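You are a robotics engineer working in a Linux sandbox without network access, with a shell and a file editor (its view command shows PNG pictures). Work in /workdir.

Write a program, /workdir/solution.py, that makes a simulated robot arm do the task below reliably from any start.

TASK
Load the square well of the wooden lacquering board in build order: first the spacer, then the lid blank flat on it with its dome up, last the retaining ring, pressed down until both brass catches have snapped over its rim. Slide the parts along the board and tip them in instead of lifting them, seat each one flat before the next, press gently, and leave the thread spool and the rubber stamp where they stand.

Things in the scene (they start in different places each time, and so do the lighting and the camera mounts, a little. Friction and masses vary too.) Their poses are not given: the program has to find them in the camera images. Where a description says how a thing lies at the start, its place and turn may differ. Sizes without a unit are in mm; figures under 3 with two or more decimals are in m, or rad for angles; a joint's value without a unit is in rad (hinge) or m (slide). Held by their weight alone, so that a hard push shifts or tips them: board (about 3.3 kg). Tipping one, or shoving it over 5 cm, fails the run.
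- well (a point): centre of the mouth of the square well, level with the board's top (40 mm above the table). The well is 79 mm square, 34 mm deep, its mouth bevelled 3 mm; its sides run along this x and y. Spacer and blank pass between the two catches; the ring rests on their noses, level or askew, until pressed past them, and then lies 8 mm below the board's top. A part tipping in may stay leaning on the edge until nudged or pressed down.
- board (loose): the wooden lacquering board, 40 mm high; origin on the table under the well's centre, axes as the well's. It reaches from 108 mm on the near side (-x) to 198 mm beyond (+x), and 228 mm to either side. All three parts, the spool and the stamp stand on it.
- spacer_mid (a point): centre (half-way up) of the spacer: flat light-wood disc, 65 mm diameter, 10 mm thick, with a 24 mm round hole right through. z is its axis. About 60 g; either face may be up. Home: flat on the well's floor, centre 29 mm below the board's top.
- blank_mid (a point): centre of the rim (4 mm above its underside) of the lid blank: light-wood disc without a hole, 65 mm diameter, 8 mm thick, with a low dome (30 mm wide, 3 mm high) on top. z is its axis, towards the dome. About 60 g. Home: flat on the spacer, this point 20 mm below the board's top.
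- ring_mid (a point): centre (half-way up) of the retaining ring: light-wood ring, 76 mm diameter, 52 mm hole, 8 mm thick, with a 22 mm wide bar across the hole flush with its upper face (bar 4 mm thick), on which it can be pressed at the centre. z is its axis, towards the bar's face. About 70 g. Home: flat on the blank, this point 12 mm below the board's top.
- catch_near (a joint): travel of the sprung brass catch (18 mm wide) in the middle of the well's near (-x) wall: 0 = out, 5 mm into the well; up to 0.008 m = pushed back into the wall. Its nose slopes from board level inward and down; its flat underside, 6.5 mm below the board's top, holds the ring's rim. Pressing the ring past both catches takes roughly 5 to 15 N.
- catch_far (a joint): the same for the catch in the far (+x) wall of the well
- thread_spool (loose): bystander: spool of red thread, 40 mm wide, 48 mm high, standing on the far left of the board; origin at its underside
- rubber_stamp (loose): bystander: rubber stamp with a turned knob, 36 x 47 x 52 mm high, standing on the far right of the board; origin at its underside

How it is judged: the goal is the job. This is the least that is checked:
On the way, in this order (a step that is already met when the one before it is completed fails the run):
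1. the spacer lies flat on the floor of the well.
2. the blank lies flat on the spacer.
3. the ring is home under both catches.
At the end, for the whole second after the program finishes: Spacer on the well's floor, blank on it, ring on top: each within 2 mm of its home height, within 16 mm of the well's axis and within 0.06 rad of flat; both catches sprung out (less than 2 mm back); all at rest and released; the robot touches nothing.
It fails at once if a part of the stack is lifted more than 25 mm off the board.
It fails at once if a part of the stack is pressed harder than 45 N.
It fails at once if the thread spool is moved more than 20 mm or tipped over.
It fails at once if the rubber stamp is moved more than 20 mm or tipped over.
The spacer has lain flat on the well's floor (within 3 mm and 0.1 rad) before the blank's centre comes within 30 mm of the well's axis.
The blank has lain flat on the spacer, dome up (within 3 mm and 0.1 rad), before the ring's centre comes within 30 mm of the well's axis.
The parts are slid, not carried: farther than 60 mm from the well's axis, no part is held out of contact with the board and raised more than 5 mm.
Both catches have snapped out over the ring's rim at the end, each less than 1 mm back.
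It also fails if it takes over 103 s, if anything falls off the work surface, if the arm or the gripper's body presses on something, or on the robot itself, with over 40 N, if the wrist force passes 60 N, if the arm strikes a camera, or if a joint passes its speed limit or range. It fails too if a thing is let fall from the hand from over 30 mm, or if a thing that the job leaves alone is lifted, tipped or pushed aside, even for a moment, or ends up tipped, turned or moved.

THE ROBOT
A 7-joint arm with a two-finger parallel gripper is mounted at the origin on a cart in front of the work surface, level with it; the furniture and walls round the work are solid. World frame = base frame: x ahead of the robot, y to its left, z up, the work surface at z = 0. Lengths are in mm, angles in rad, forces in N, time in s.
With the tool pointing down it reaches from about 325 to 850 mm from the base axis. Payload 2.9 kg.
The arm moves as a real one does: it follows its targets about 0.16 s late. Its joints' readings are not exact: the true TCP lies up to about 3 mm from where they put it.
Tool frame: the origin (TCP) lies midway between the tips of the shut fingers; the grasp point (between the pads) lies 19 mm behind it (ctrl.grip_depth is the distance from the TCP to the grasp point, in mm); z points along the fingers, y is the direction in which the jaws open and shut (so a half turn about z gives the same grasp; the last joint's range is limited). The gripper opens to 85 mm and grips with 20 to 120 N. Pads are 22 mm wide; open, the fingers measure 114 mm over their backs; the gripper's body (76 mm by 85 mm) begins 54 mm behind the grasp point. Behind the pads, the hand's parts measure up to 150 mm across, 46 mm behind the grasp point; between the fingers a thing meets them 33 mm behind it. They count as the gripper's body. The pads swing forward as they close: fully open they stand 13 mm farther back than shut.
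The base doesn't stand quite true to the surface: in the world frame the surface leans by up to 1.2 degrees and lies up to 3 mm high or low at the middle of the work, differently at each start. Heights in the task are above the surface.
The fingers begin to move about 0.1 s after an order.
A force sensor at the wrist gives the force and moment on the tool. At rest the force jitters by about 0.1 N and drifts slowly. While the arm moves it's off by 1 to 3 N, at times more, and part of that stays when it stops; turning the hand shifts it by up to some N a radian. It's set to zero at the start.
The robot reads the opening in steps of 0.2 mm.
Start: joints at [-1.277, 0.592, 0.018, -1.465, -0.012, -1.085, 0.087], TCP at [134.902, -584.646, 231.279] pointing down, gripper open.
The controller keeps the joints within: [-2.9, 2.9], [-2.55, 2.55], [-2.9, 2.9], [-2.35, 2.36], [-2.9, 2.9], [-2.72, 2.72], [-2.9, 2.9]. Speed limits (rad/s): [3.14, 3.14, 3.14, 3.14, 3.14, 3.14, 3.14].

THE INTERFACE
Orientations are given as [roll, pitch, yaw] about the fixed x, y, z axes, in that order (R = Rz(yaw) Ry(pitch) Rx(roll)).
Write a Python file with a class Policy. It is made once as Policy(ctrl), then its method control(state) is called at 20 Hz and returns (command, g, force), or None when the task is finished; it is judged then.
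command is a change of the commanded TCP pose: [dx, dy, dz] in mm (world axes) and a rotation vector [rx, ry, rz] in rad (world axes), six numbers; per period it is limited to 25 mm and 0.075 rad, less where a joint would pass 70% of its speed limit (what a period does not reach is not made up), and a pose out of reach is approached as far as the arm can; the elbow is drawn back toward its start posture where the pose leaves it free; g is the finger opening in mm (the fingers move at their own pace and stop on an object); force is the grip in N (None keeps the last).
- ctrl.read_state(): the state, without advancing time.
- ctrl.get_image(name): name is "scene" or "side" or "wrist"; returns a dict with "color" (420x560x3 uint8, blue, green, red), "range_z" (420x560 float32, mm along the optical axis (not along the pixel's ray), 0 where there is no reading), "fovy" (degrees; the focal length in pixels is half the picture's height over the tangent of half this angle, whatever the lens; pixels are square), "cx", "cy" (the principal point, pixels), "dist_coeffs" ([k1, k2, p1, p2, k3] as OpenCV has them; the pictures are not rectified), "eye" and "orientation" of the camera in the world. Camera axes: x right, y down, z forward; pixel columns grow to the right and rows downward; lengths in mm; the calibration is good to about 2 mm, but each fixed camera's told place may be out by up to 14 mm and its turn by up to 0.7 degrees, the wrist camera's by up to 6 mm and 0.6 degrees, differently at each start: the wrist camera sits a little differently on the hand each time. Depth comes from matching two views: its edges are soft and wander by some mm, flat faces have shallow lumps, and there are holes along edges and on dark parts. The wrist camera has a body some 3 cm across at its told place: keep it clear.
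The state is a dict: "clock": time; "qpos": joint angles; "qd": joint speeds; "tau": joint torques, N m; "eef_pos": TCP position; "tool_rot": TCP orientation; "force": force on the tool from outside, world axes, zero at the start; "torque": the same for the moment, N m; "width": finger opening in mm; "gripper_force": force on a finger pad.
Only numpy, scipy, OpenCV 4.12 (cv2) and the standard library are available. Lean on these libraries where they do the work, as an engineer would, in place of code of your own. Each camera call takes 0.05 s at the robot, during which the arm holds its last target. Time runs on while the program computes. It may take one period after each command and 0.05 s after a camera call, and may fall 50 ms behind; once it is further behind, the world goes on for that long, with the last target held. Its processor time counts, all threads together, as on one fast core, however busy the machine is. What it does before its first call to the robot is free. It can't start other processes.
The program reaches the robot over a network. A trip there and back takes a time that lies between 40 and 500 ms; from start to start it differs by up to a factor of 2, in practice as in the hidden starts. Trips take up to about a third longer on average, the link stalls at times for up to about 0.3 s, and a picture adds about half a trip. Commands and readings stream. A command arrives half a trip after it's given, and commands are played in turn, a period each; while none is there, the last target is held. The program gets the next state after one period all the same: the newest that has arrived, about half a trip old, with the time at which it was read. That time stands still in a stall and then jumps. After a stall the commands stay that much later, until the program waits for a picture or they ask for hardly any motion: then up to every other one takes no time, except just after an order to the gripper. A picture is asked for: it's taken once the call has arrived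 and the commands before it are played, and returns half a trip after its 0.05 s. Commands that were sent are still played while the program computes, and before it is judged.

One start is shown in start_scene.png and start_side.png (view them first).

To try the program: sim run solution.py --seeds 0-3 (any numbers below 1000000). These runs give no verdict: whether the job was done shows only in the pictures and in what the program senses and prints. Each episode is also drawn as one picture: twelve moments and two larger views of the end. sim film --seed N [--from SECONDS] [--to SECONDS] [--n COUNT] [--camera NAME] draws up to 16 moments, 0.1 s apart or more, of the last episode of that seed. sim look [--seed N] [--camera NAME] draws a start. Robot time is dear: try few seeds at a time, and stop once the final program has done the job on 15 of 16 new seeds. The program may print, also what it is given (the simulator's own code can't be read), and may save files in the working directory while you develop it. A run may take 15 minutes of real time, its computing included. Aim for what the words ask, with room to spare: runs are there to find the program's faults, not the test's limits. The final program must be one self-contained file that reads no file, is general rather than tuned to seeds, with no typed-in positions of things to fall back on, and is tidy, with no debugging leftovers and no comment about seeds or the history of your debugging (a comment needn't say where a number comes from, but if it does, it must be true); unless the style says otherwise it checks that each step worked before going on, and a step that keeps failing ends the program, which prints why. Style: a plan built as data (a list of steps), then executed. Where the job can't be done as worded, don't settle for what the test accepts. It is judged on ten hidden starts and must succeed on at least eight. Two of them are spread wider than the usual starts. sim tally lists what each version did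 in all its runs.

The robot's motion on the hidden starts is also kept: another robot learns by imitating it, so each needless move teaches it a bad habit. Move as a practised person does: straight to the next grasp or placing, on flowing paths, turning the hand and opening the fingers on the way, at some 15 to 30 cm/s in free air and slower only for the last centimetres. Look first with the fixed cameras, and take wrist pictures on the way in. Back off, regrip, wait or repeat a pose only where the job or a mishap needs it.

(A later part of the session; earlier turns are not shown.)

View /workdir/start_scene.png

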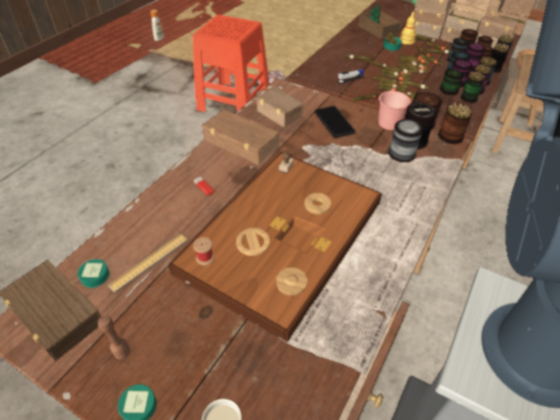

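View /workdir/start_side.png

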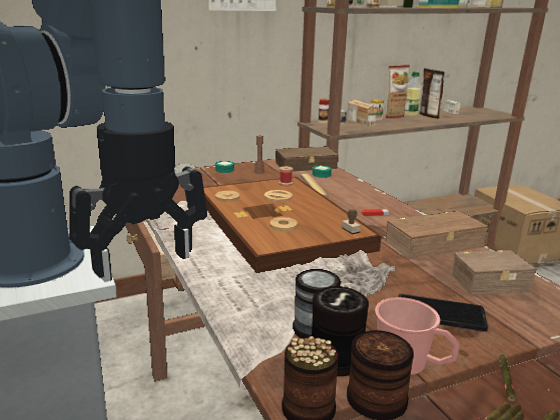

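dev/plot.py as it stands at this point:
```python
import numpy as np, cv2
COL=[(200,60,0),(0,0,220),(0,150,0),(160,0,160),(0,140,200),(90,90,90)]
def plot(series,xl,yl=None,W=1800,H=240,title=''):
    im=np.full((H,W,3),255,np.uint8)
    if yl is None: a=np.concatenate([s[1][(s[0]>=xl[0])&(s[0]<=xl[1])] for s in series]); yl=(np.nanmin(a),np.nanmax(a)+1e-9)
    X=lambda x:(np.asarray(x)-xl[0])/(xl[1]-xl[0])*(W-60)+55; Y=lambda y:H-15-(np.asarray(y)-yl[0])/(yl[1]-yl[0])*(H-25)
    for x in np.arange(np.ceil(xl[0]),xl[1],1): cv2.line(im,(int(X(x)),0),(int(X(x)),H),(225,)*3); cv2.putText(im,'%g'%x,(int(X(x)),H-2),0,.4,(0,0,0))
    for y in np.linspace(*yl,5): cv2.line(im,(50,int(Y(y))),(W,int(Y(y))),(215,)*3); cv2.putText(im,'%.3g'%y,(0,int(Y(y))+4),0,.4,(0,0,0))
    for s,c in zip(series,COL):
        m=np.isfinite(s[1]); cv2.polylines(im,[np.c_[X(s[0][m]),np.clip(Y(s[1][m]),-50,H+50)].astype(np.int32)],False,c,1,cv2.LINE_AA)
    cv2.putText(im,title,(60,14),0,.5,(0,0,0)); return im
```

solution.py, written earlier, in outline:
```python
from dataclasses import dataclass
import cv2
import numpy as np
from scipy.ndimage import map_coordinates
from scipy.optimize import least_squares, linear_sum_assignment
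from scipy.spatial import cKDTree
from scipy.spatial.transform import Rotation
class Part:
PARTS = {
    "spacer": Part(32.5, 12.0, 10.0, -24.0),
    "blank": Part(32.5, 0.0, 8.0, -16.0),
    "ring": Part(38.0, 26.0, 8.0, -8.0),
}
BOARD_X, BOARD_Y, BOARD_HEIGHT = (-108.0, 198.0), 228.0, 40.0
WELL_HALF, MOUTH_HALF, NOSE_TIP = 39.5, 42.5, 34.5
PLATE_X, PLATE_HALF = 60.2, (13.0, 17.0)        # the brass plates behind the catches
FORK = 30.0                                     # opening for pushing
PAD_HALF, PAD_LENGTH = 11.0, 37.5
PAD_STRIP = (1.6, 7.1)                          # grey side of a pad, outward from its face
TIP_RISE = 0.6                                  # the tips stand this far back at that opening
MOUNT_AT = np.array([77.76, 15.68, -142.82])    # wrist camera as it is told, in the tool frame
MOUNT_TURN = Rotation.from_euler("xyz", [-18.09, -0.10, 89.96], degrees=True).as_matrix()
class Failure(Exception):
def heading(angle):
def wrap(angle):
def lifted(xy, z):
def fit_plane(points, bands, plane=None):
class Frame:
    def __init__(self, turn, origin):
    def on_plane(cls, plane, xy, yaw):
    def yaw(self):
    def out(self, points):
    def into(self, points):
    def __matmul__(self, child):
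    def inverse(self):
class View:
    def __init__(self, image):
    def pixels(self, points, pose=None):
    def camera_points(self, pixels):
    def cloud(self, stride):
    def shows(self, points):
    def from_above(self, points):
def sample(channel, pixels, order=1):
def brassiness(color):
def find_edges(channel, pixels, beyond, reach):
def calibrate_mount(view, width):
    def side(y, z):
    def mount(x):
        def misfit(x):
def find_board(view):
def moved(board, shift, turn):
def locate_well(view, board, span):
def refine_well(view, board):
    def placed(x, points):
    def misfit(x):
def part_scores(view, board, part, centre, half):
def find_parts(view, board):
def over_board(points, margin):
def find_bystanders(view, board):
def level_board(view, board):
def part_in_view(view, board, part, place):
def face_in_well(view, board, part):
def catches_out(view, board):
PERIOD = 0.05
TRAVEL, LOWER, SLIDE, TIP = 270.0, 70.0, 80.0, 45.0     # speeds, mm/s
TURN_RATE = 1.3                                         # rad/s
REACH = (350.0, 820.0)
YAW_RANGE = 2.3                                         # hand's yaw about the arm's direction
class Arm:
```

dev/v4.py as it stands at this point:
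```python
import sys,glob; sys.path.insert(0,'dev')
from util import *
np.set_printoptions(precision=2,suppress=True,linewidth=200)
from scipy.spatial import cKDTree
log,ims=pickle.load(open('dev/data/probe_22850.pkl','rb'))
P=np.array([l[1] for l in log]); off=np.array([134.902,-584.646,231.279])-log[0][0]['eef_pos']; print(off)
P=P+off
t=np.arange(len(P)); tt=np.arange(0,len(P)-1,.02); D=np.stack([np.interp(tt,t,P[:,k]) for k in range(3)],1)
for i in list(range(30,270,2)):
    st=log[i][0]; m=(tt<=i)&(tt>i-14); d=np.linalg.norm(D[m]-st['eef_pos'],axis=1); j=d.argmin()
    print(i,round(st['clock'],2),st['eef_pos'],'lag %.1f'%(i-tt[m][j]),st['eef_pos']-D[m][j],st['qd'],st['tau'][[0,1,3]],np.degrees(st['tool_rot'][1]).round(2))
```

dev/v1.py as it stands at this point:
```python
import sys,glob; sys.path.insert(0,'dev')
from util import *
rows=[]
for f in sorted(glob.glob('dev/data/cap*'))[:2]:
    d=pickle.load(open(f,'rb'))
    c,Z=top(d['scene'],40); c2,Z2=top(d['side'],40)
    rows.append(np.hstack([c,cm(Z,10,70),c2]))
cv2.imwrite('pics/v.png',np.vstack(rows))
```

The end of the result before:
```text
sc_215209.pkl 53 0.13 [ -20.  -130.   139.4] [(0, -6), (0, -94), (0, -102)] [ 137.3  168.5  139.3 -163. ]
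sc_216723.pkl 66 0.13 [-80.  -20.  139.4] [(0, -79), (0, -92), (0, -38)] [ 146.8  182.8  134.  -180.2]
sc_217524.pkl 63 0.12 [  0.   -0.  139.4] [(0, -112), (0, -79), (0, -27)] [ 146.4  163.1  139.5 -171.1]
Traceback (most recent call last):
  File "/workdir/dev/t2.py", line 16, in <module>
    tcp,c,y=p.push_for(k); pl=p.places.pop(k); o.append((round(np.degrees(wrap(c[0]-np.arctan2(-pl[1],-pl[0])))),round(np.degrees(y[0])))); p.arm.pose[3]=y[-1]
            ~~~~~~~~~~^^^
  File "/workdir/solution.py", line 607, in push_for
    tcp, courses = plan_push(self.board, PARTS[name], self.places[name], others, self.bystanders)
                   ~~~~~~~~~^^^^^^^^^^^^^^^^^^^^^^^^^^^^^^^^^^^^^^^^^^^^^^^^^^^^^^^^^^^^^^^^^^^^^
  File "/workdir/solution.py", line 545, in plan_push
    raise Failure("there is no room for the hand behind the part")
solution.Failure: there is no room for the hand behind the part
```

```bash
cd /workdir; cat > dev/v6.py <<'E'
import sys,glob,pickle; sys.path.insert(0,'.')
from solution import *
log,ims=pickle.load(open('dev/data/probe_22850.pkl','rb')); n,im,st,j=ims[-1]
v=View(im); v.pose=calibrate_mount(v,40.04); o=[]
for x in (12.,):
    z,y=np.mgrid[-100:10:.16,-80:80:.16]; a=np.clip((v.from_above(np.stack([y*0+x,y,z],-1))/255)**.6*255,0,255).astype(np.uint8)
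    for k in range(-100,10,10): cv2.line(a,(0,int((k+100)/.16)),(1000,int((k+100)/.16)),(0,255,0)); cv2.putText(a,str(k),(0,int((k+100)/.16)),0,.5,(0,0,255))
    for k in range(-80,80,10): cv2.line(a,(int((k+80)/.16),0),(int((k+80)/.16),1000),(0,255,0)); cv2.putText(a,str(k),(int((k+80)/.16),680),0,.5,(0,0,255))
    o.append(a)
s=[i for i in ims if i[0]=='side'][0]; sv=View(s[1]); u=sv.pixels(s[2]['eef_pos']).astype(int)
c=s[1]['color'][u[1]-70:u[1]+30,u[0]-50:u[0]+80]; o.append(cv2.resize(c,(int(130*6.88),o[0].shape[0]),interpolation=cv2.INTER_CUBIC))
cv2.imwrite('pics/v.png',np.hstack(o))
E
python3 dev/v6.py
```

View /workdir/pics/v.png

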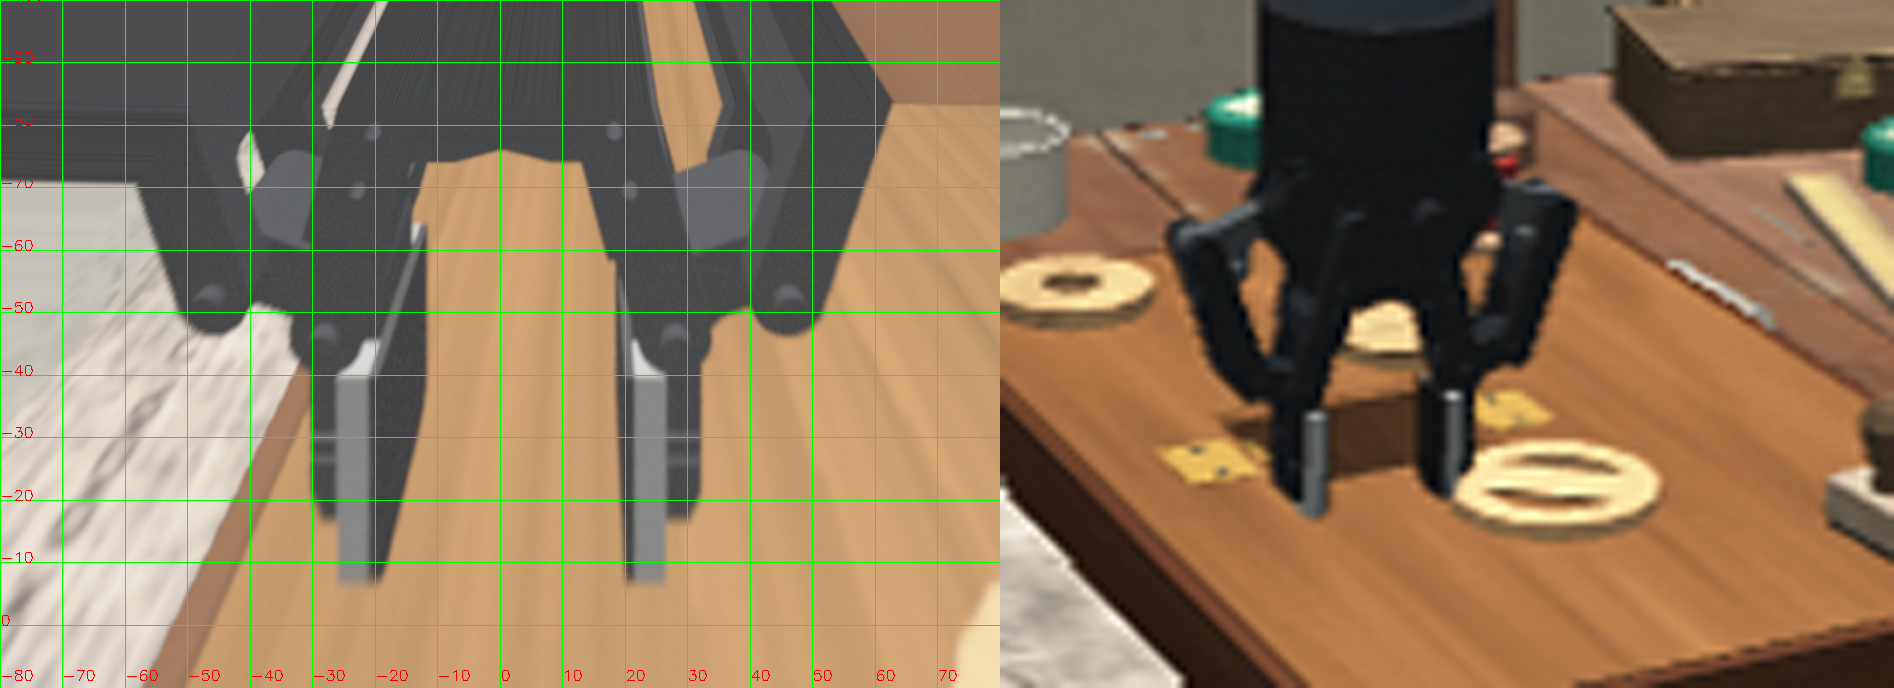

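```bash
cd /workdir; cat > dev/touch.py <<'E'

SKIM=20.0; HOVER=46.0
PLAN=[Step("look_over_scene"),Step("survey_well","spacer"),Step("air","spacer"),Step("air","blank"),Step("air","ring"),Step("touch")]
def air(self,name):
    yield from self.tip_in(name)
    v=self.wrist_view(); self.update(v); print(name,self.board.origin.round(2))
def touch(self,_):
    cand=[np.array(c,float) for c in ([-20,80],[-20,-80],[100,0],[70,70],[70,-70],[-70,70],[-70,-70])]
    xy=max(cand,key=lambda c:min(np.linalg.norm(c-p) for p in self.places.values()))
    yield from self.arm.follow([(self.at(xy,30),200.),(self.at(xy,7),40.)])
    yield from self.arm.hold(.3); self.wrist_view()
    rest=self.arm.state['force'][2]
    yield from self.arm.follow([(self.at(xy,-7),1.5)],until=lambda:self.arm.state['force'][2]-rest>8)
    yield from self.arm.follow([(self.at(xy,30),60.)],blend=.1)
Policy.air=air; Policy.touch=touch
E
cat solution.py dev/touch.py dev/wrap.py > dev/logged.py; sim run dev/logged.py --seeds 9-10
cat > dev/an.py <<'E'
import sys,glob,pickle; sys.path.insert(0,'.'); sys.path.insert(0,'dev')
from solution import *; from plot import *
np.set_printoptions(precision=2,suppress=True,linewidth=220)
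def load(key):
    log,ims,ev=pickle.load(open(f'dev/data/run_{key}.pkl','rb'))
    t=np.array([l[0]['clock'] for l in log]); B=Frame(*ev[-1][2])
    A=B.into(np.array([l[0]['eef_pos'] for l in log])); C=B.into(np.array([l[1][:3] for l in log])); F=np.array([l[0]['force'] for l in log])
    return log,ims,ev,t,B,A,C,F
if __name__=='__main__':
  pl=[]
  for key in sys.argv[1:]:
    log,ims,ev,t,B,A,C,F=load(key); lag=9
    for e in ev: print(key,e[0],'cpu %.2f'%e[6],e[2][1],np.degrees(e[2][0][:2,2]),round(np.degrees(Frame(*e[2]).yaw),2),{k:v.round(1).tolist() for k,v in e[4].items()})
    m=ev[-1][3]; print('mount',m[1]-MOUNT_AT,np.degrees(Rotation.from_matrix(m[0]@MOUNT_TURN.T).as_rotvec()))
    tc=np.r_[t[lag:],t[-1]+.05*np.arange(1,lag+1)]
    X=np.zeros(len(A))
    for i in range(len(A)):
        c=C[max(0,i-16):i+1]; 
        if len(c)<2: continue
        a,b=c[:-1,:2],c[1:,:2]; d=b-a; u=np.clip(((A[i,:2]-a)*d).sum(1)/((d*d).sum(1)+1e-9),0,1); e=A[i,:2]-a-u[:,None]*d; j=np.linalg.norm(e,axis=1).argmin(); X[i]=np.linalg.norm(e[j])
    pl+=[plot([(t,A[:,2]+.6),(tc,C[:,2]+.6),(t,np.where(A[:,2]<25,X,np.nan))],(0,t[-1]),(-12,28),H=300,title=key+' tip height actual(blue) cmd(red), cross-track(green)'),plot([(t,F[:,2]),(t,np.hypot(F[:,0],F[:,1]))],(0,t[-1]),(-5,35),H=160,title='Fz, Fxy')]
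  cv2.imwrite('pics/v.png',np.vstack(pl))
E
python3 dev/an.py 242544 237224
```

View /workdir/pics/v.png

```text
seed 9: ran (28.21 s, 0.12 s of it while the program computed)
  peaks (forces smoothed over 0.04 s; joint_speed as a share of its limit): {'wrist_N': 15.11, 'joint_speed': 0.36}
  printed:
    spacer [475.21  33.79  39.28]
    blank [475.03  33.57  39.25]
    ring [474.94  33.97  39.11]
    Done: the stack is seated and both catches hold the ring.
    key 242544
seed 10: ran (24.67 s, 0.13 s of it while the program computed)
  peaks (forces smoothed over 0.04 s; joint_speed as a share of its limit): {'wrist_N': 44.95, 'joint_speed': 0.45}
  printed:
    spacer [535.17  -8.32  33.14]
    blank [534.07  -8.11  33.  ]
    ring [534.49  -8.42  33.16]
    Done: the stack is seated and both catches hold the ring.
    key 237224
seed 9 drawn, picture: /workdir/pics/film_32_9.png
seed 10 drawn, picture: /workdir/pics/film_32_10.png
2 run
242544 0 cpu 0.09 [469.86  42.28  38.33] [ 0.55 -0.13] -0.72 {'blank': [16.5, 160.5], 'spacer': [-25.5, -121.5], 'ring': [150.0, 9.0]}
242544 63 cpu 0.08 [475.02  33.41  38.95] [0.96 0.43] -1.43 {'blank': [16.5, 160.5], 'spacer': [-27.0, -121.5], 'ring': [150.0, 9.0]}
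242544 146 cpu 0.02 [475.21  33.79  39.28] [0.93 0.47] -1.41 {'blank': [16.5, 160.5], 'spacer': [-27.0, -121.5], 'ring': [150.0, 9.0]}
242544 239 cpu 0.03 [475.03  33.57  39.25] [0.94 0.49] -1.41 {'blank': [16.5, 160.5], 'spacer': [-27.0, -121.5], 'ring': [150.0, 9.0]}
242544 342 cpu 0.02 [474.94  33.97  39.11] [0.84 0.33] -1.42 {'blank': [16.5, 160.5], 'spacer': [-25.5, -121.5], 'ring': [150.0, 9.0]}
242544 378 cpu 0.01 [474.95  33.98  39.55] [0.81 0.43] -1.42 {'blank': [16.5, 160.5], 'spacer': [-25.5, -121.5], 'ring': [150.0, 9.0]}
mount [ 2.54 -3.58  1.49] [ 0.02 -0.21  0.23]
237224 0 cpu 0.09 [535.31  -1.08  41.58] [ 0.36 -0.73] 10.5 {'blank': [118.5, -3.0], 'spacer': [-9.0, -153.0], 'ring': [-24.0, 159.0]}
237224 61 cpu 0.09 [535.08  -8.78  33.54] [ 0.97 -0.54] 9.46 {'blank': [115.5, -3.0], 'spacer': [-9.0, -153.0], 'ring': [-24.0, 159.0]}
237224 153 cpu 0.03 [535.17  -8.32  33.14] [ 0.97 -0.49] 9.45 {'blank': [115.5, -3.0], 'spacer': [-9.0, -153.0], 'ring': [-24.0, 159.0]}
237224 243 cpu 0.03 [534.07  -8.11  33.  ] [ 0.94 -0.5 ] 9.43 {'blank': [115.5, -3.0], 'spacer': [-4.5, -148.5], 'ring': [-24.0, 159.0]}
237224 343 cpu 0.02 [534.49  -8.42  33.16] [ 0.95 -0.46] 9.44 {'blank': [108.0, -4.5], 'spacer': [-4.5, -148.5], 'ring': [-24.0, 159.0]}
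237224 379 cpu 0.01 [534.49  -8.42  32.86] [ 0.91 -0.41] 9.44 {'blank': [108.0, -4.5], 'spacer': [-4.5, -148.5], 'ring': [-24.0, 159.0]}
mount [4.91 1.78 6.24] [-0.44  0.07  0.59]
```

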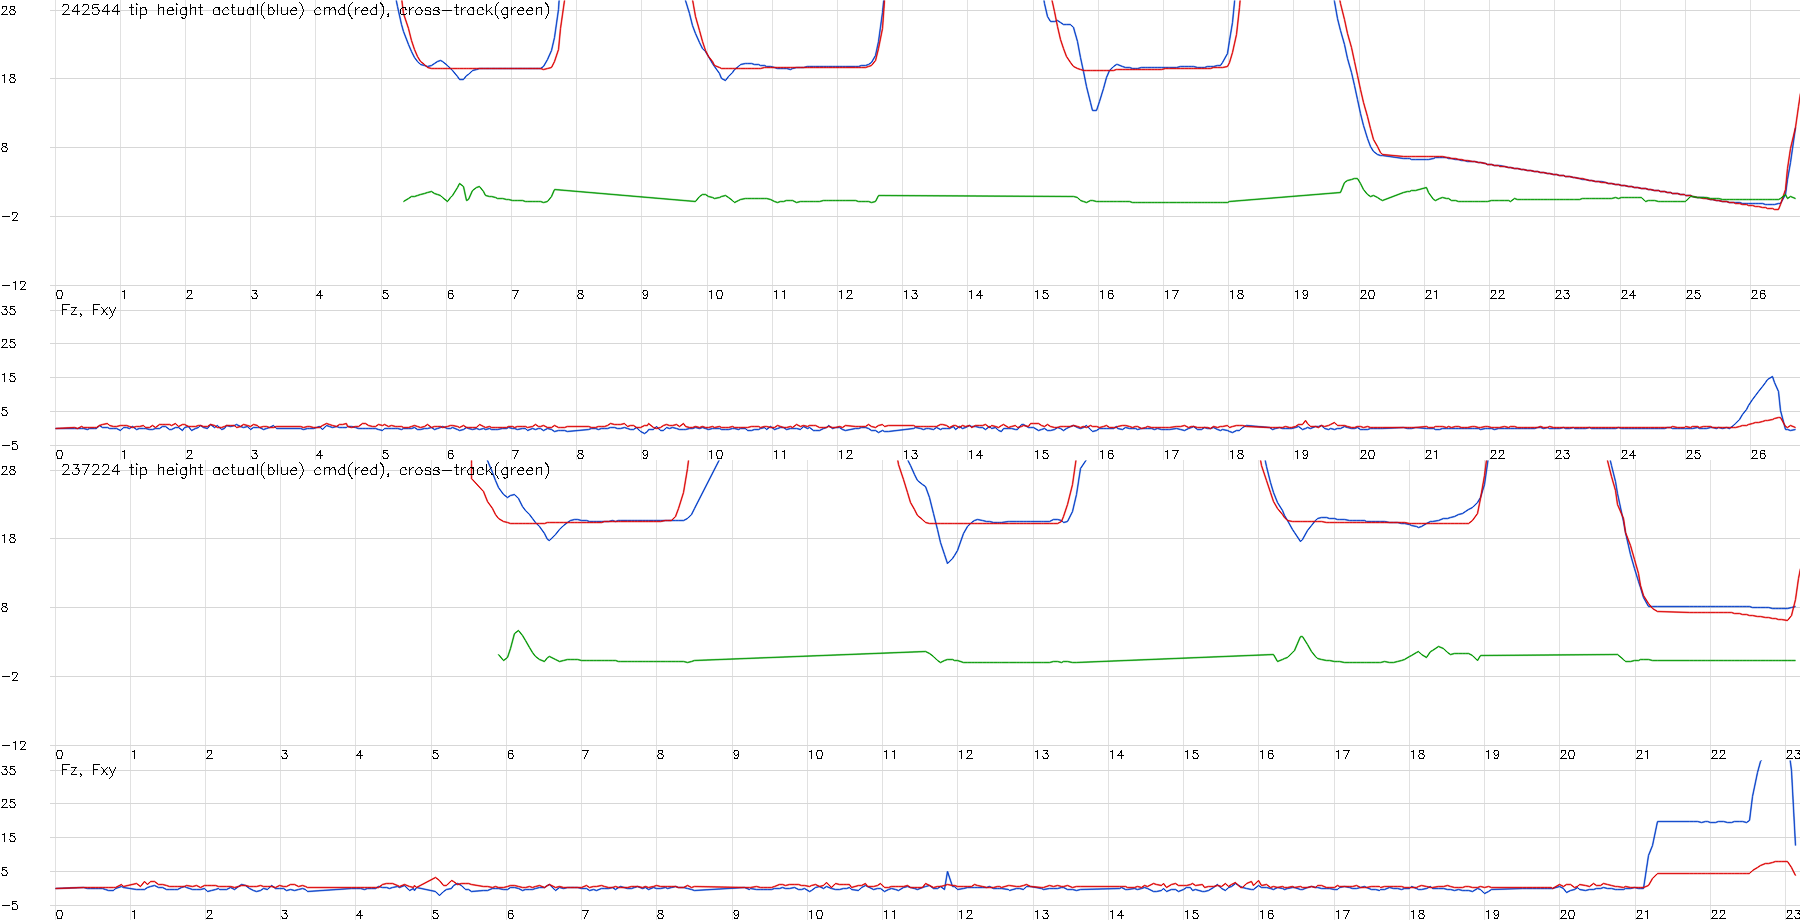

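```bash
cd /workdir; cat > dev/v7.py <<'E'
import sys; sys.path.insert(0,'dev')
from an import *
rows=[]
for key in sys.argv[1:]:
    log,ims,ev,t,B,A,C,F=load(key); o=[]
    for n,im,st,j in ims[1:]:
        v=View(im)
        if st['width']<20: continue
        m=calibrate_mount(v,st['width']); print(key,j,st['width'],m.origin-MOUNT_AT,np.degrees(Rotation.from_matrix(m.turn@MOUNT_TURN.T).as_rotvec()))
        a=cv2.resize(im['color'][240:340,170:320],None,fx=6,fy=6,interpolation=cv2.INTER_NEAREST)
        for sg in(1,-1):
            P=np.array([[11,sg*(st['width']/2+y),-TIP_RISE-z] for y,z in((1.6,0),(7.1,0),(7.1,37.5),(1.6,37.5))]); u=(v.pixels(P,m)-[170,240]+.5)*6
            cv2.polylines(a,[u.astype(np.int32)],True,(0,255,0))
        o.append(a)
    rows.append(np.hstack([o[0],o[-1]]))
cv2.imwrite('pics/v.png',np.vstack(rows))
E
python3 dev/v7.py 242544 237224
```

View /workdir/pics/v.png

View /workdir/pics/film_32_10.png

```text
242544 63 29.92 [ 2.54 -3.58  1.49] [ 0.02 -0.21  0.23]
242544 146 29.92 [ 2.22 -3.67  1.41] [-0.01 -0.07  0.22]
242544 239 29.92 [ 2.23 -3.62  1.72] [ 0.01 -0.15  0.24]
242544 342 29.92 [ 2.44 -3.58  1.56] [ 0.04 -0.17  0.18]
242544 378 29.92 [ 2.19 -3.61  1.23] [ 0.01 -0.    0.18]
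237224 61 29.92 [4.91 1.78 6.24] [-0.44  0.07  0.59]
237224 153 29.92 [5.09 1.8  1.72] [-0.42  0.04  0.48]
237224 243 29.92 [5.12 2.05 1.96] [-0.32 -0.01  0.44]
237224 343 29.92 [5.37 1.45 4.6 ] [-0.46 -0.12  0.33]
237224 379 29.92 [5.33 1.66 3.09] [-0.3  -0.13  0.17]
```

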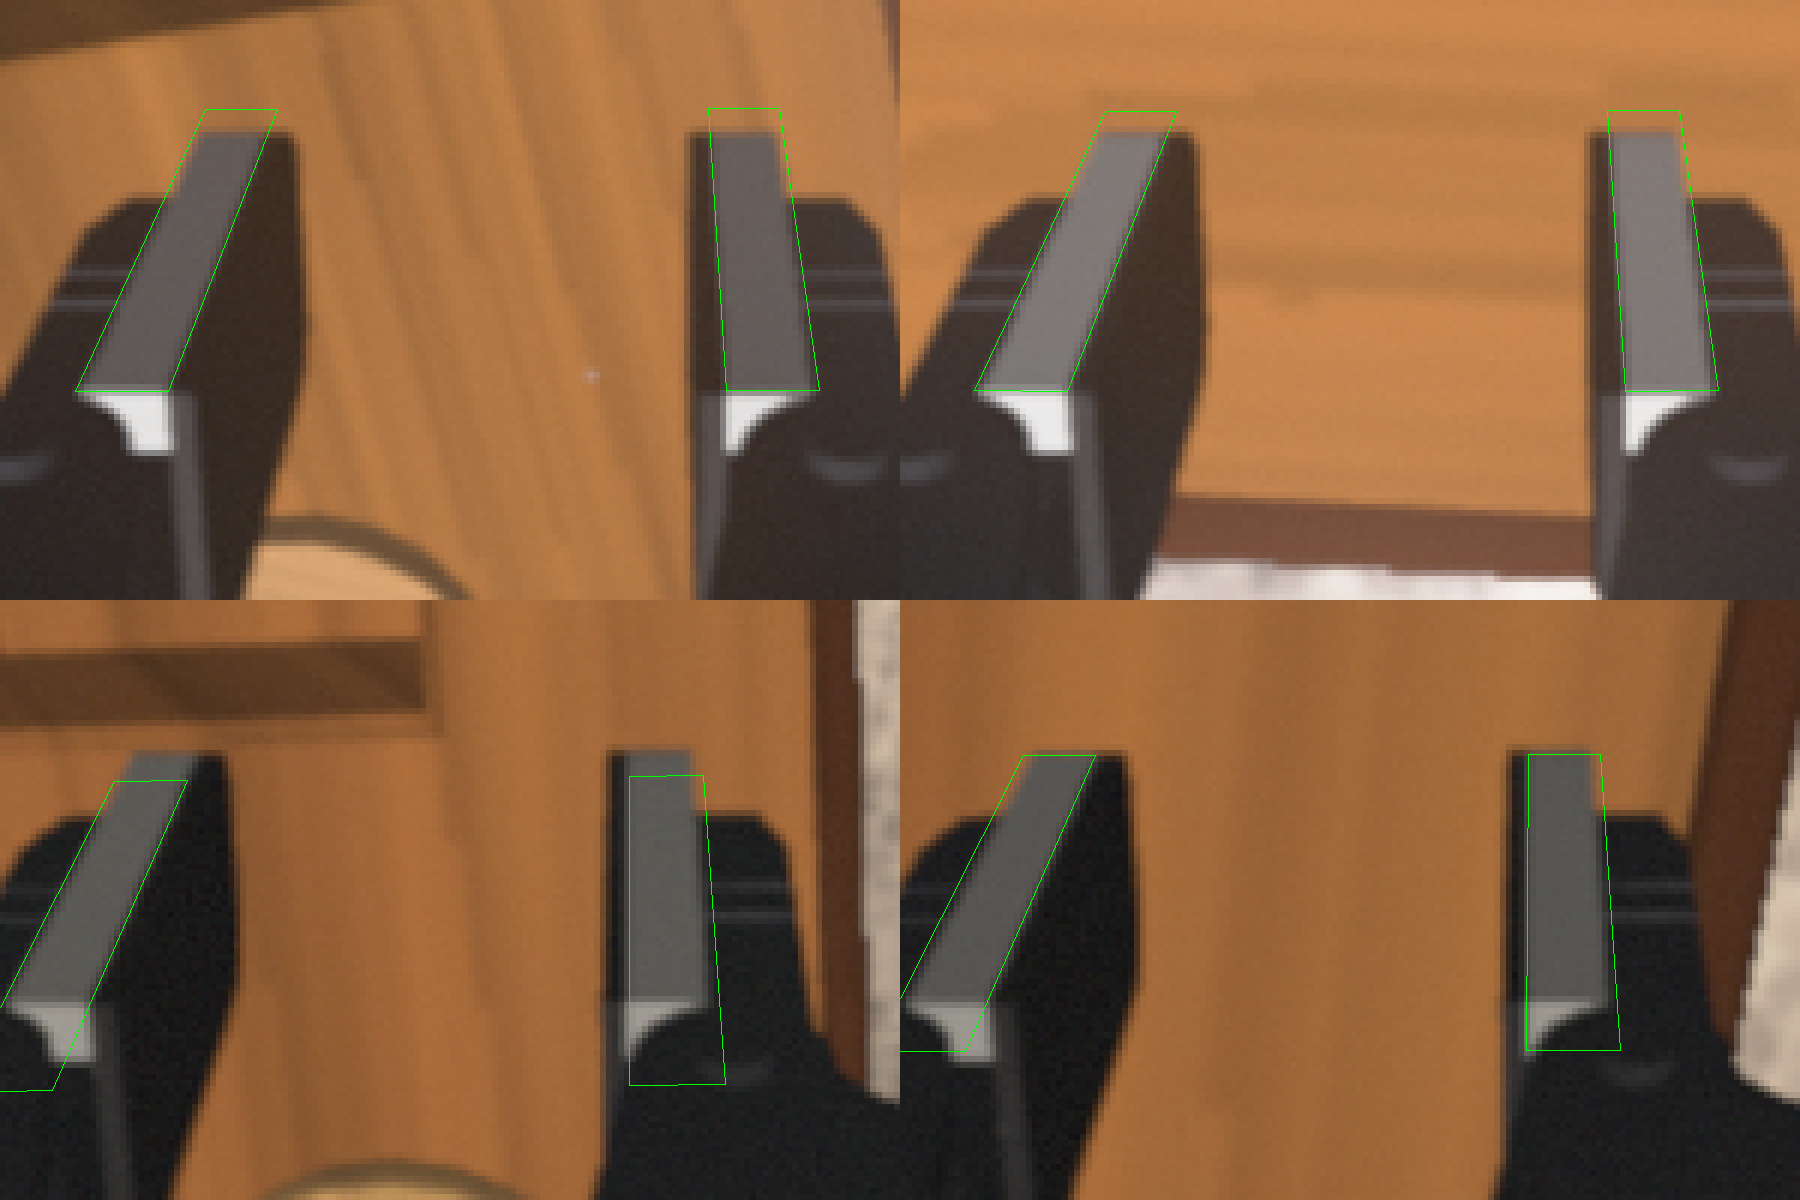

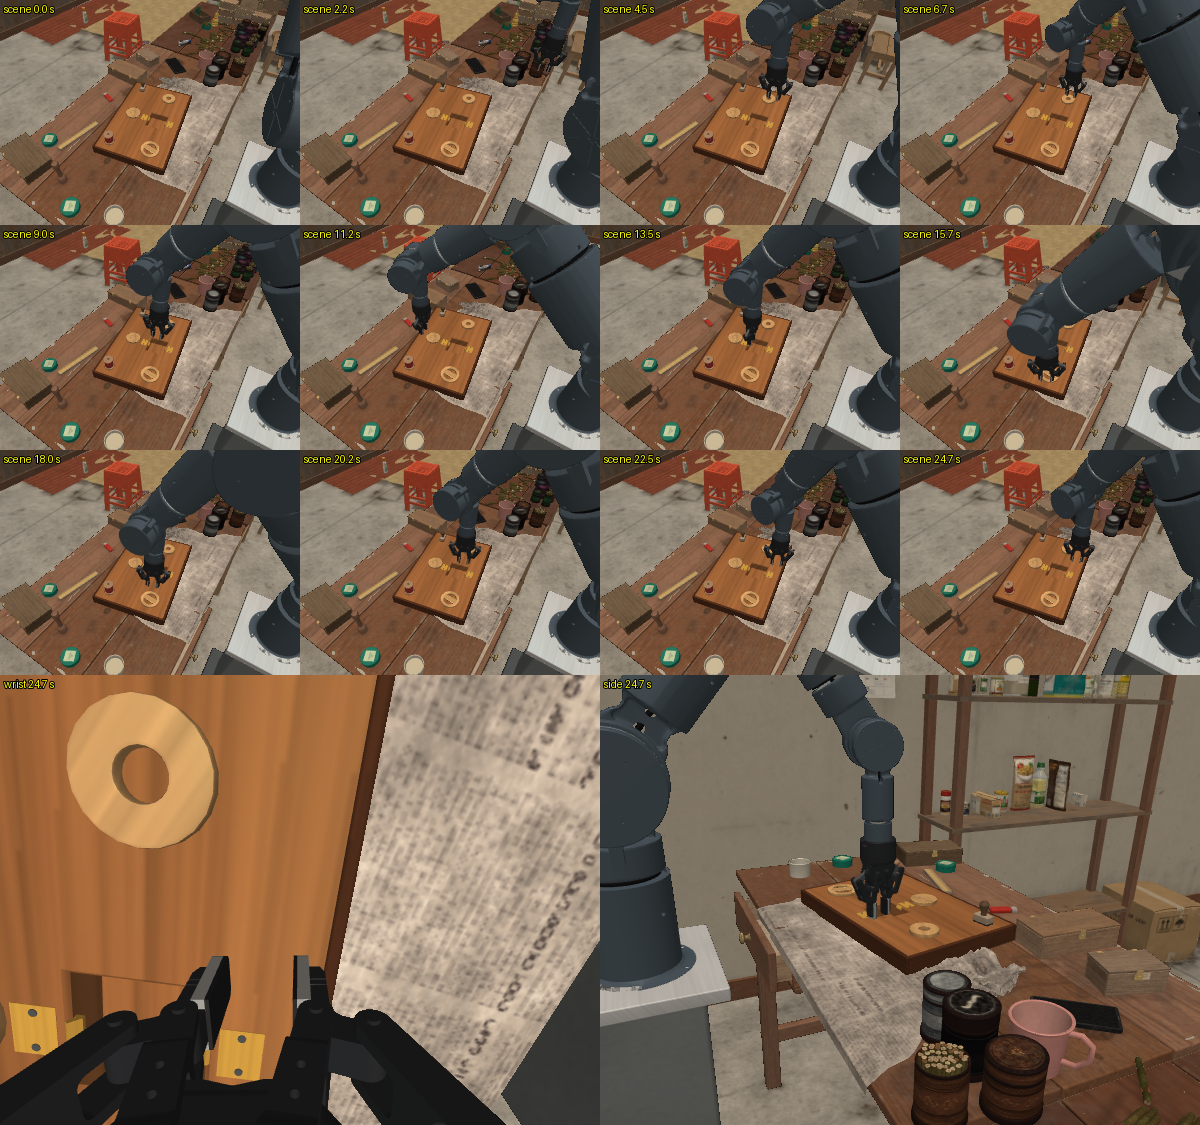

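```bash
cd /workdir; cat > dev/v8.py <<'E'
import sys; sys.path.insert(0,'dev')
from an import *
key=sys.argv[1]; a,b=map(float,sys.argv[2:4])
log,ims,ev,t,B,A,C,F=load(key); lag=float(sys.argv[4])
Q=np.array([l[0]['qpos'] for l in log]); D=np.array([l[3] for l in log]); T=np.array([l[0]['tau'] for l in log]); QD=np.array([l[0]['qd'] for l in log])
i=np.arange(len(t)); m=(t>a)&(t<b); tc=np.median(t[m]-i[m]*.05)+(i+lag)*.05
pl=[plot([(t,A[:,2]+.6),(tc,C[:,2]+.6)],(a,b),(0,50),H=200,title='z')]
for j in (1,3,5):
    pl+=[plot([(t,Q[:,j]*1000),(tc,D[:,j]*1000)],(a,b),H=230,W=900,title=f'q{j+1}')]; pl[-1]=np.hstack([pl[-1],plot([(t,T[:,j])],(a,b),H=230,W=900,title='tau')])
    pl+=[np.hstack([plot([(t,(Q[:,j]-np.interp(t,tc,D[:,j]))*1000)],(a,b),(-20,20),H=150,W=900,title='err'),plot([(t,QD[:,j])],(a,b),H=150,W=900,title='qd')])]
cv2.imwrite('pics/v.png',np.vstack(pl))
E
python3 dev/v8.py 242544 13.6 18.4 8
```

View /workdir/pics/v.png

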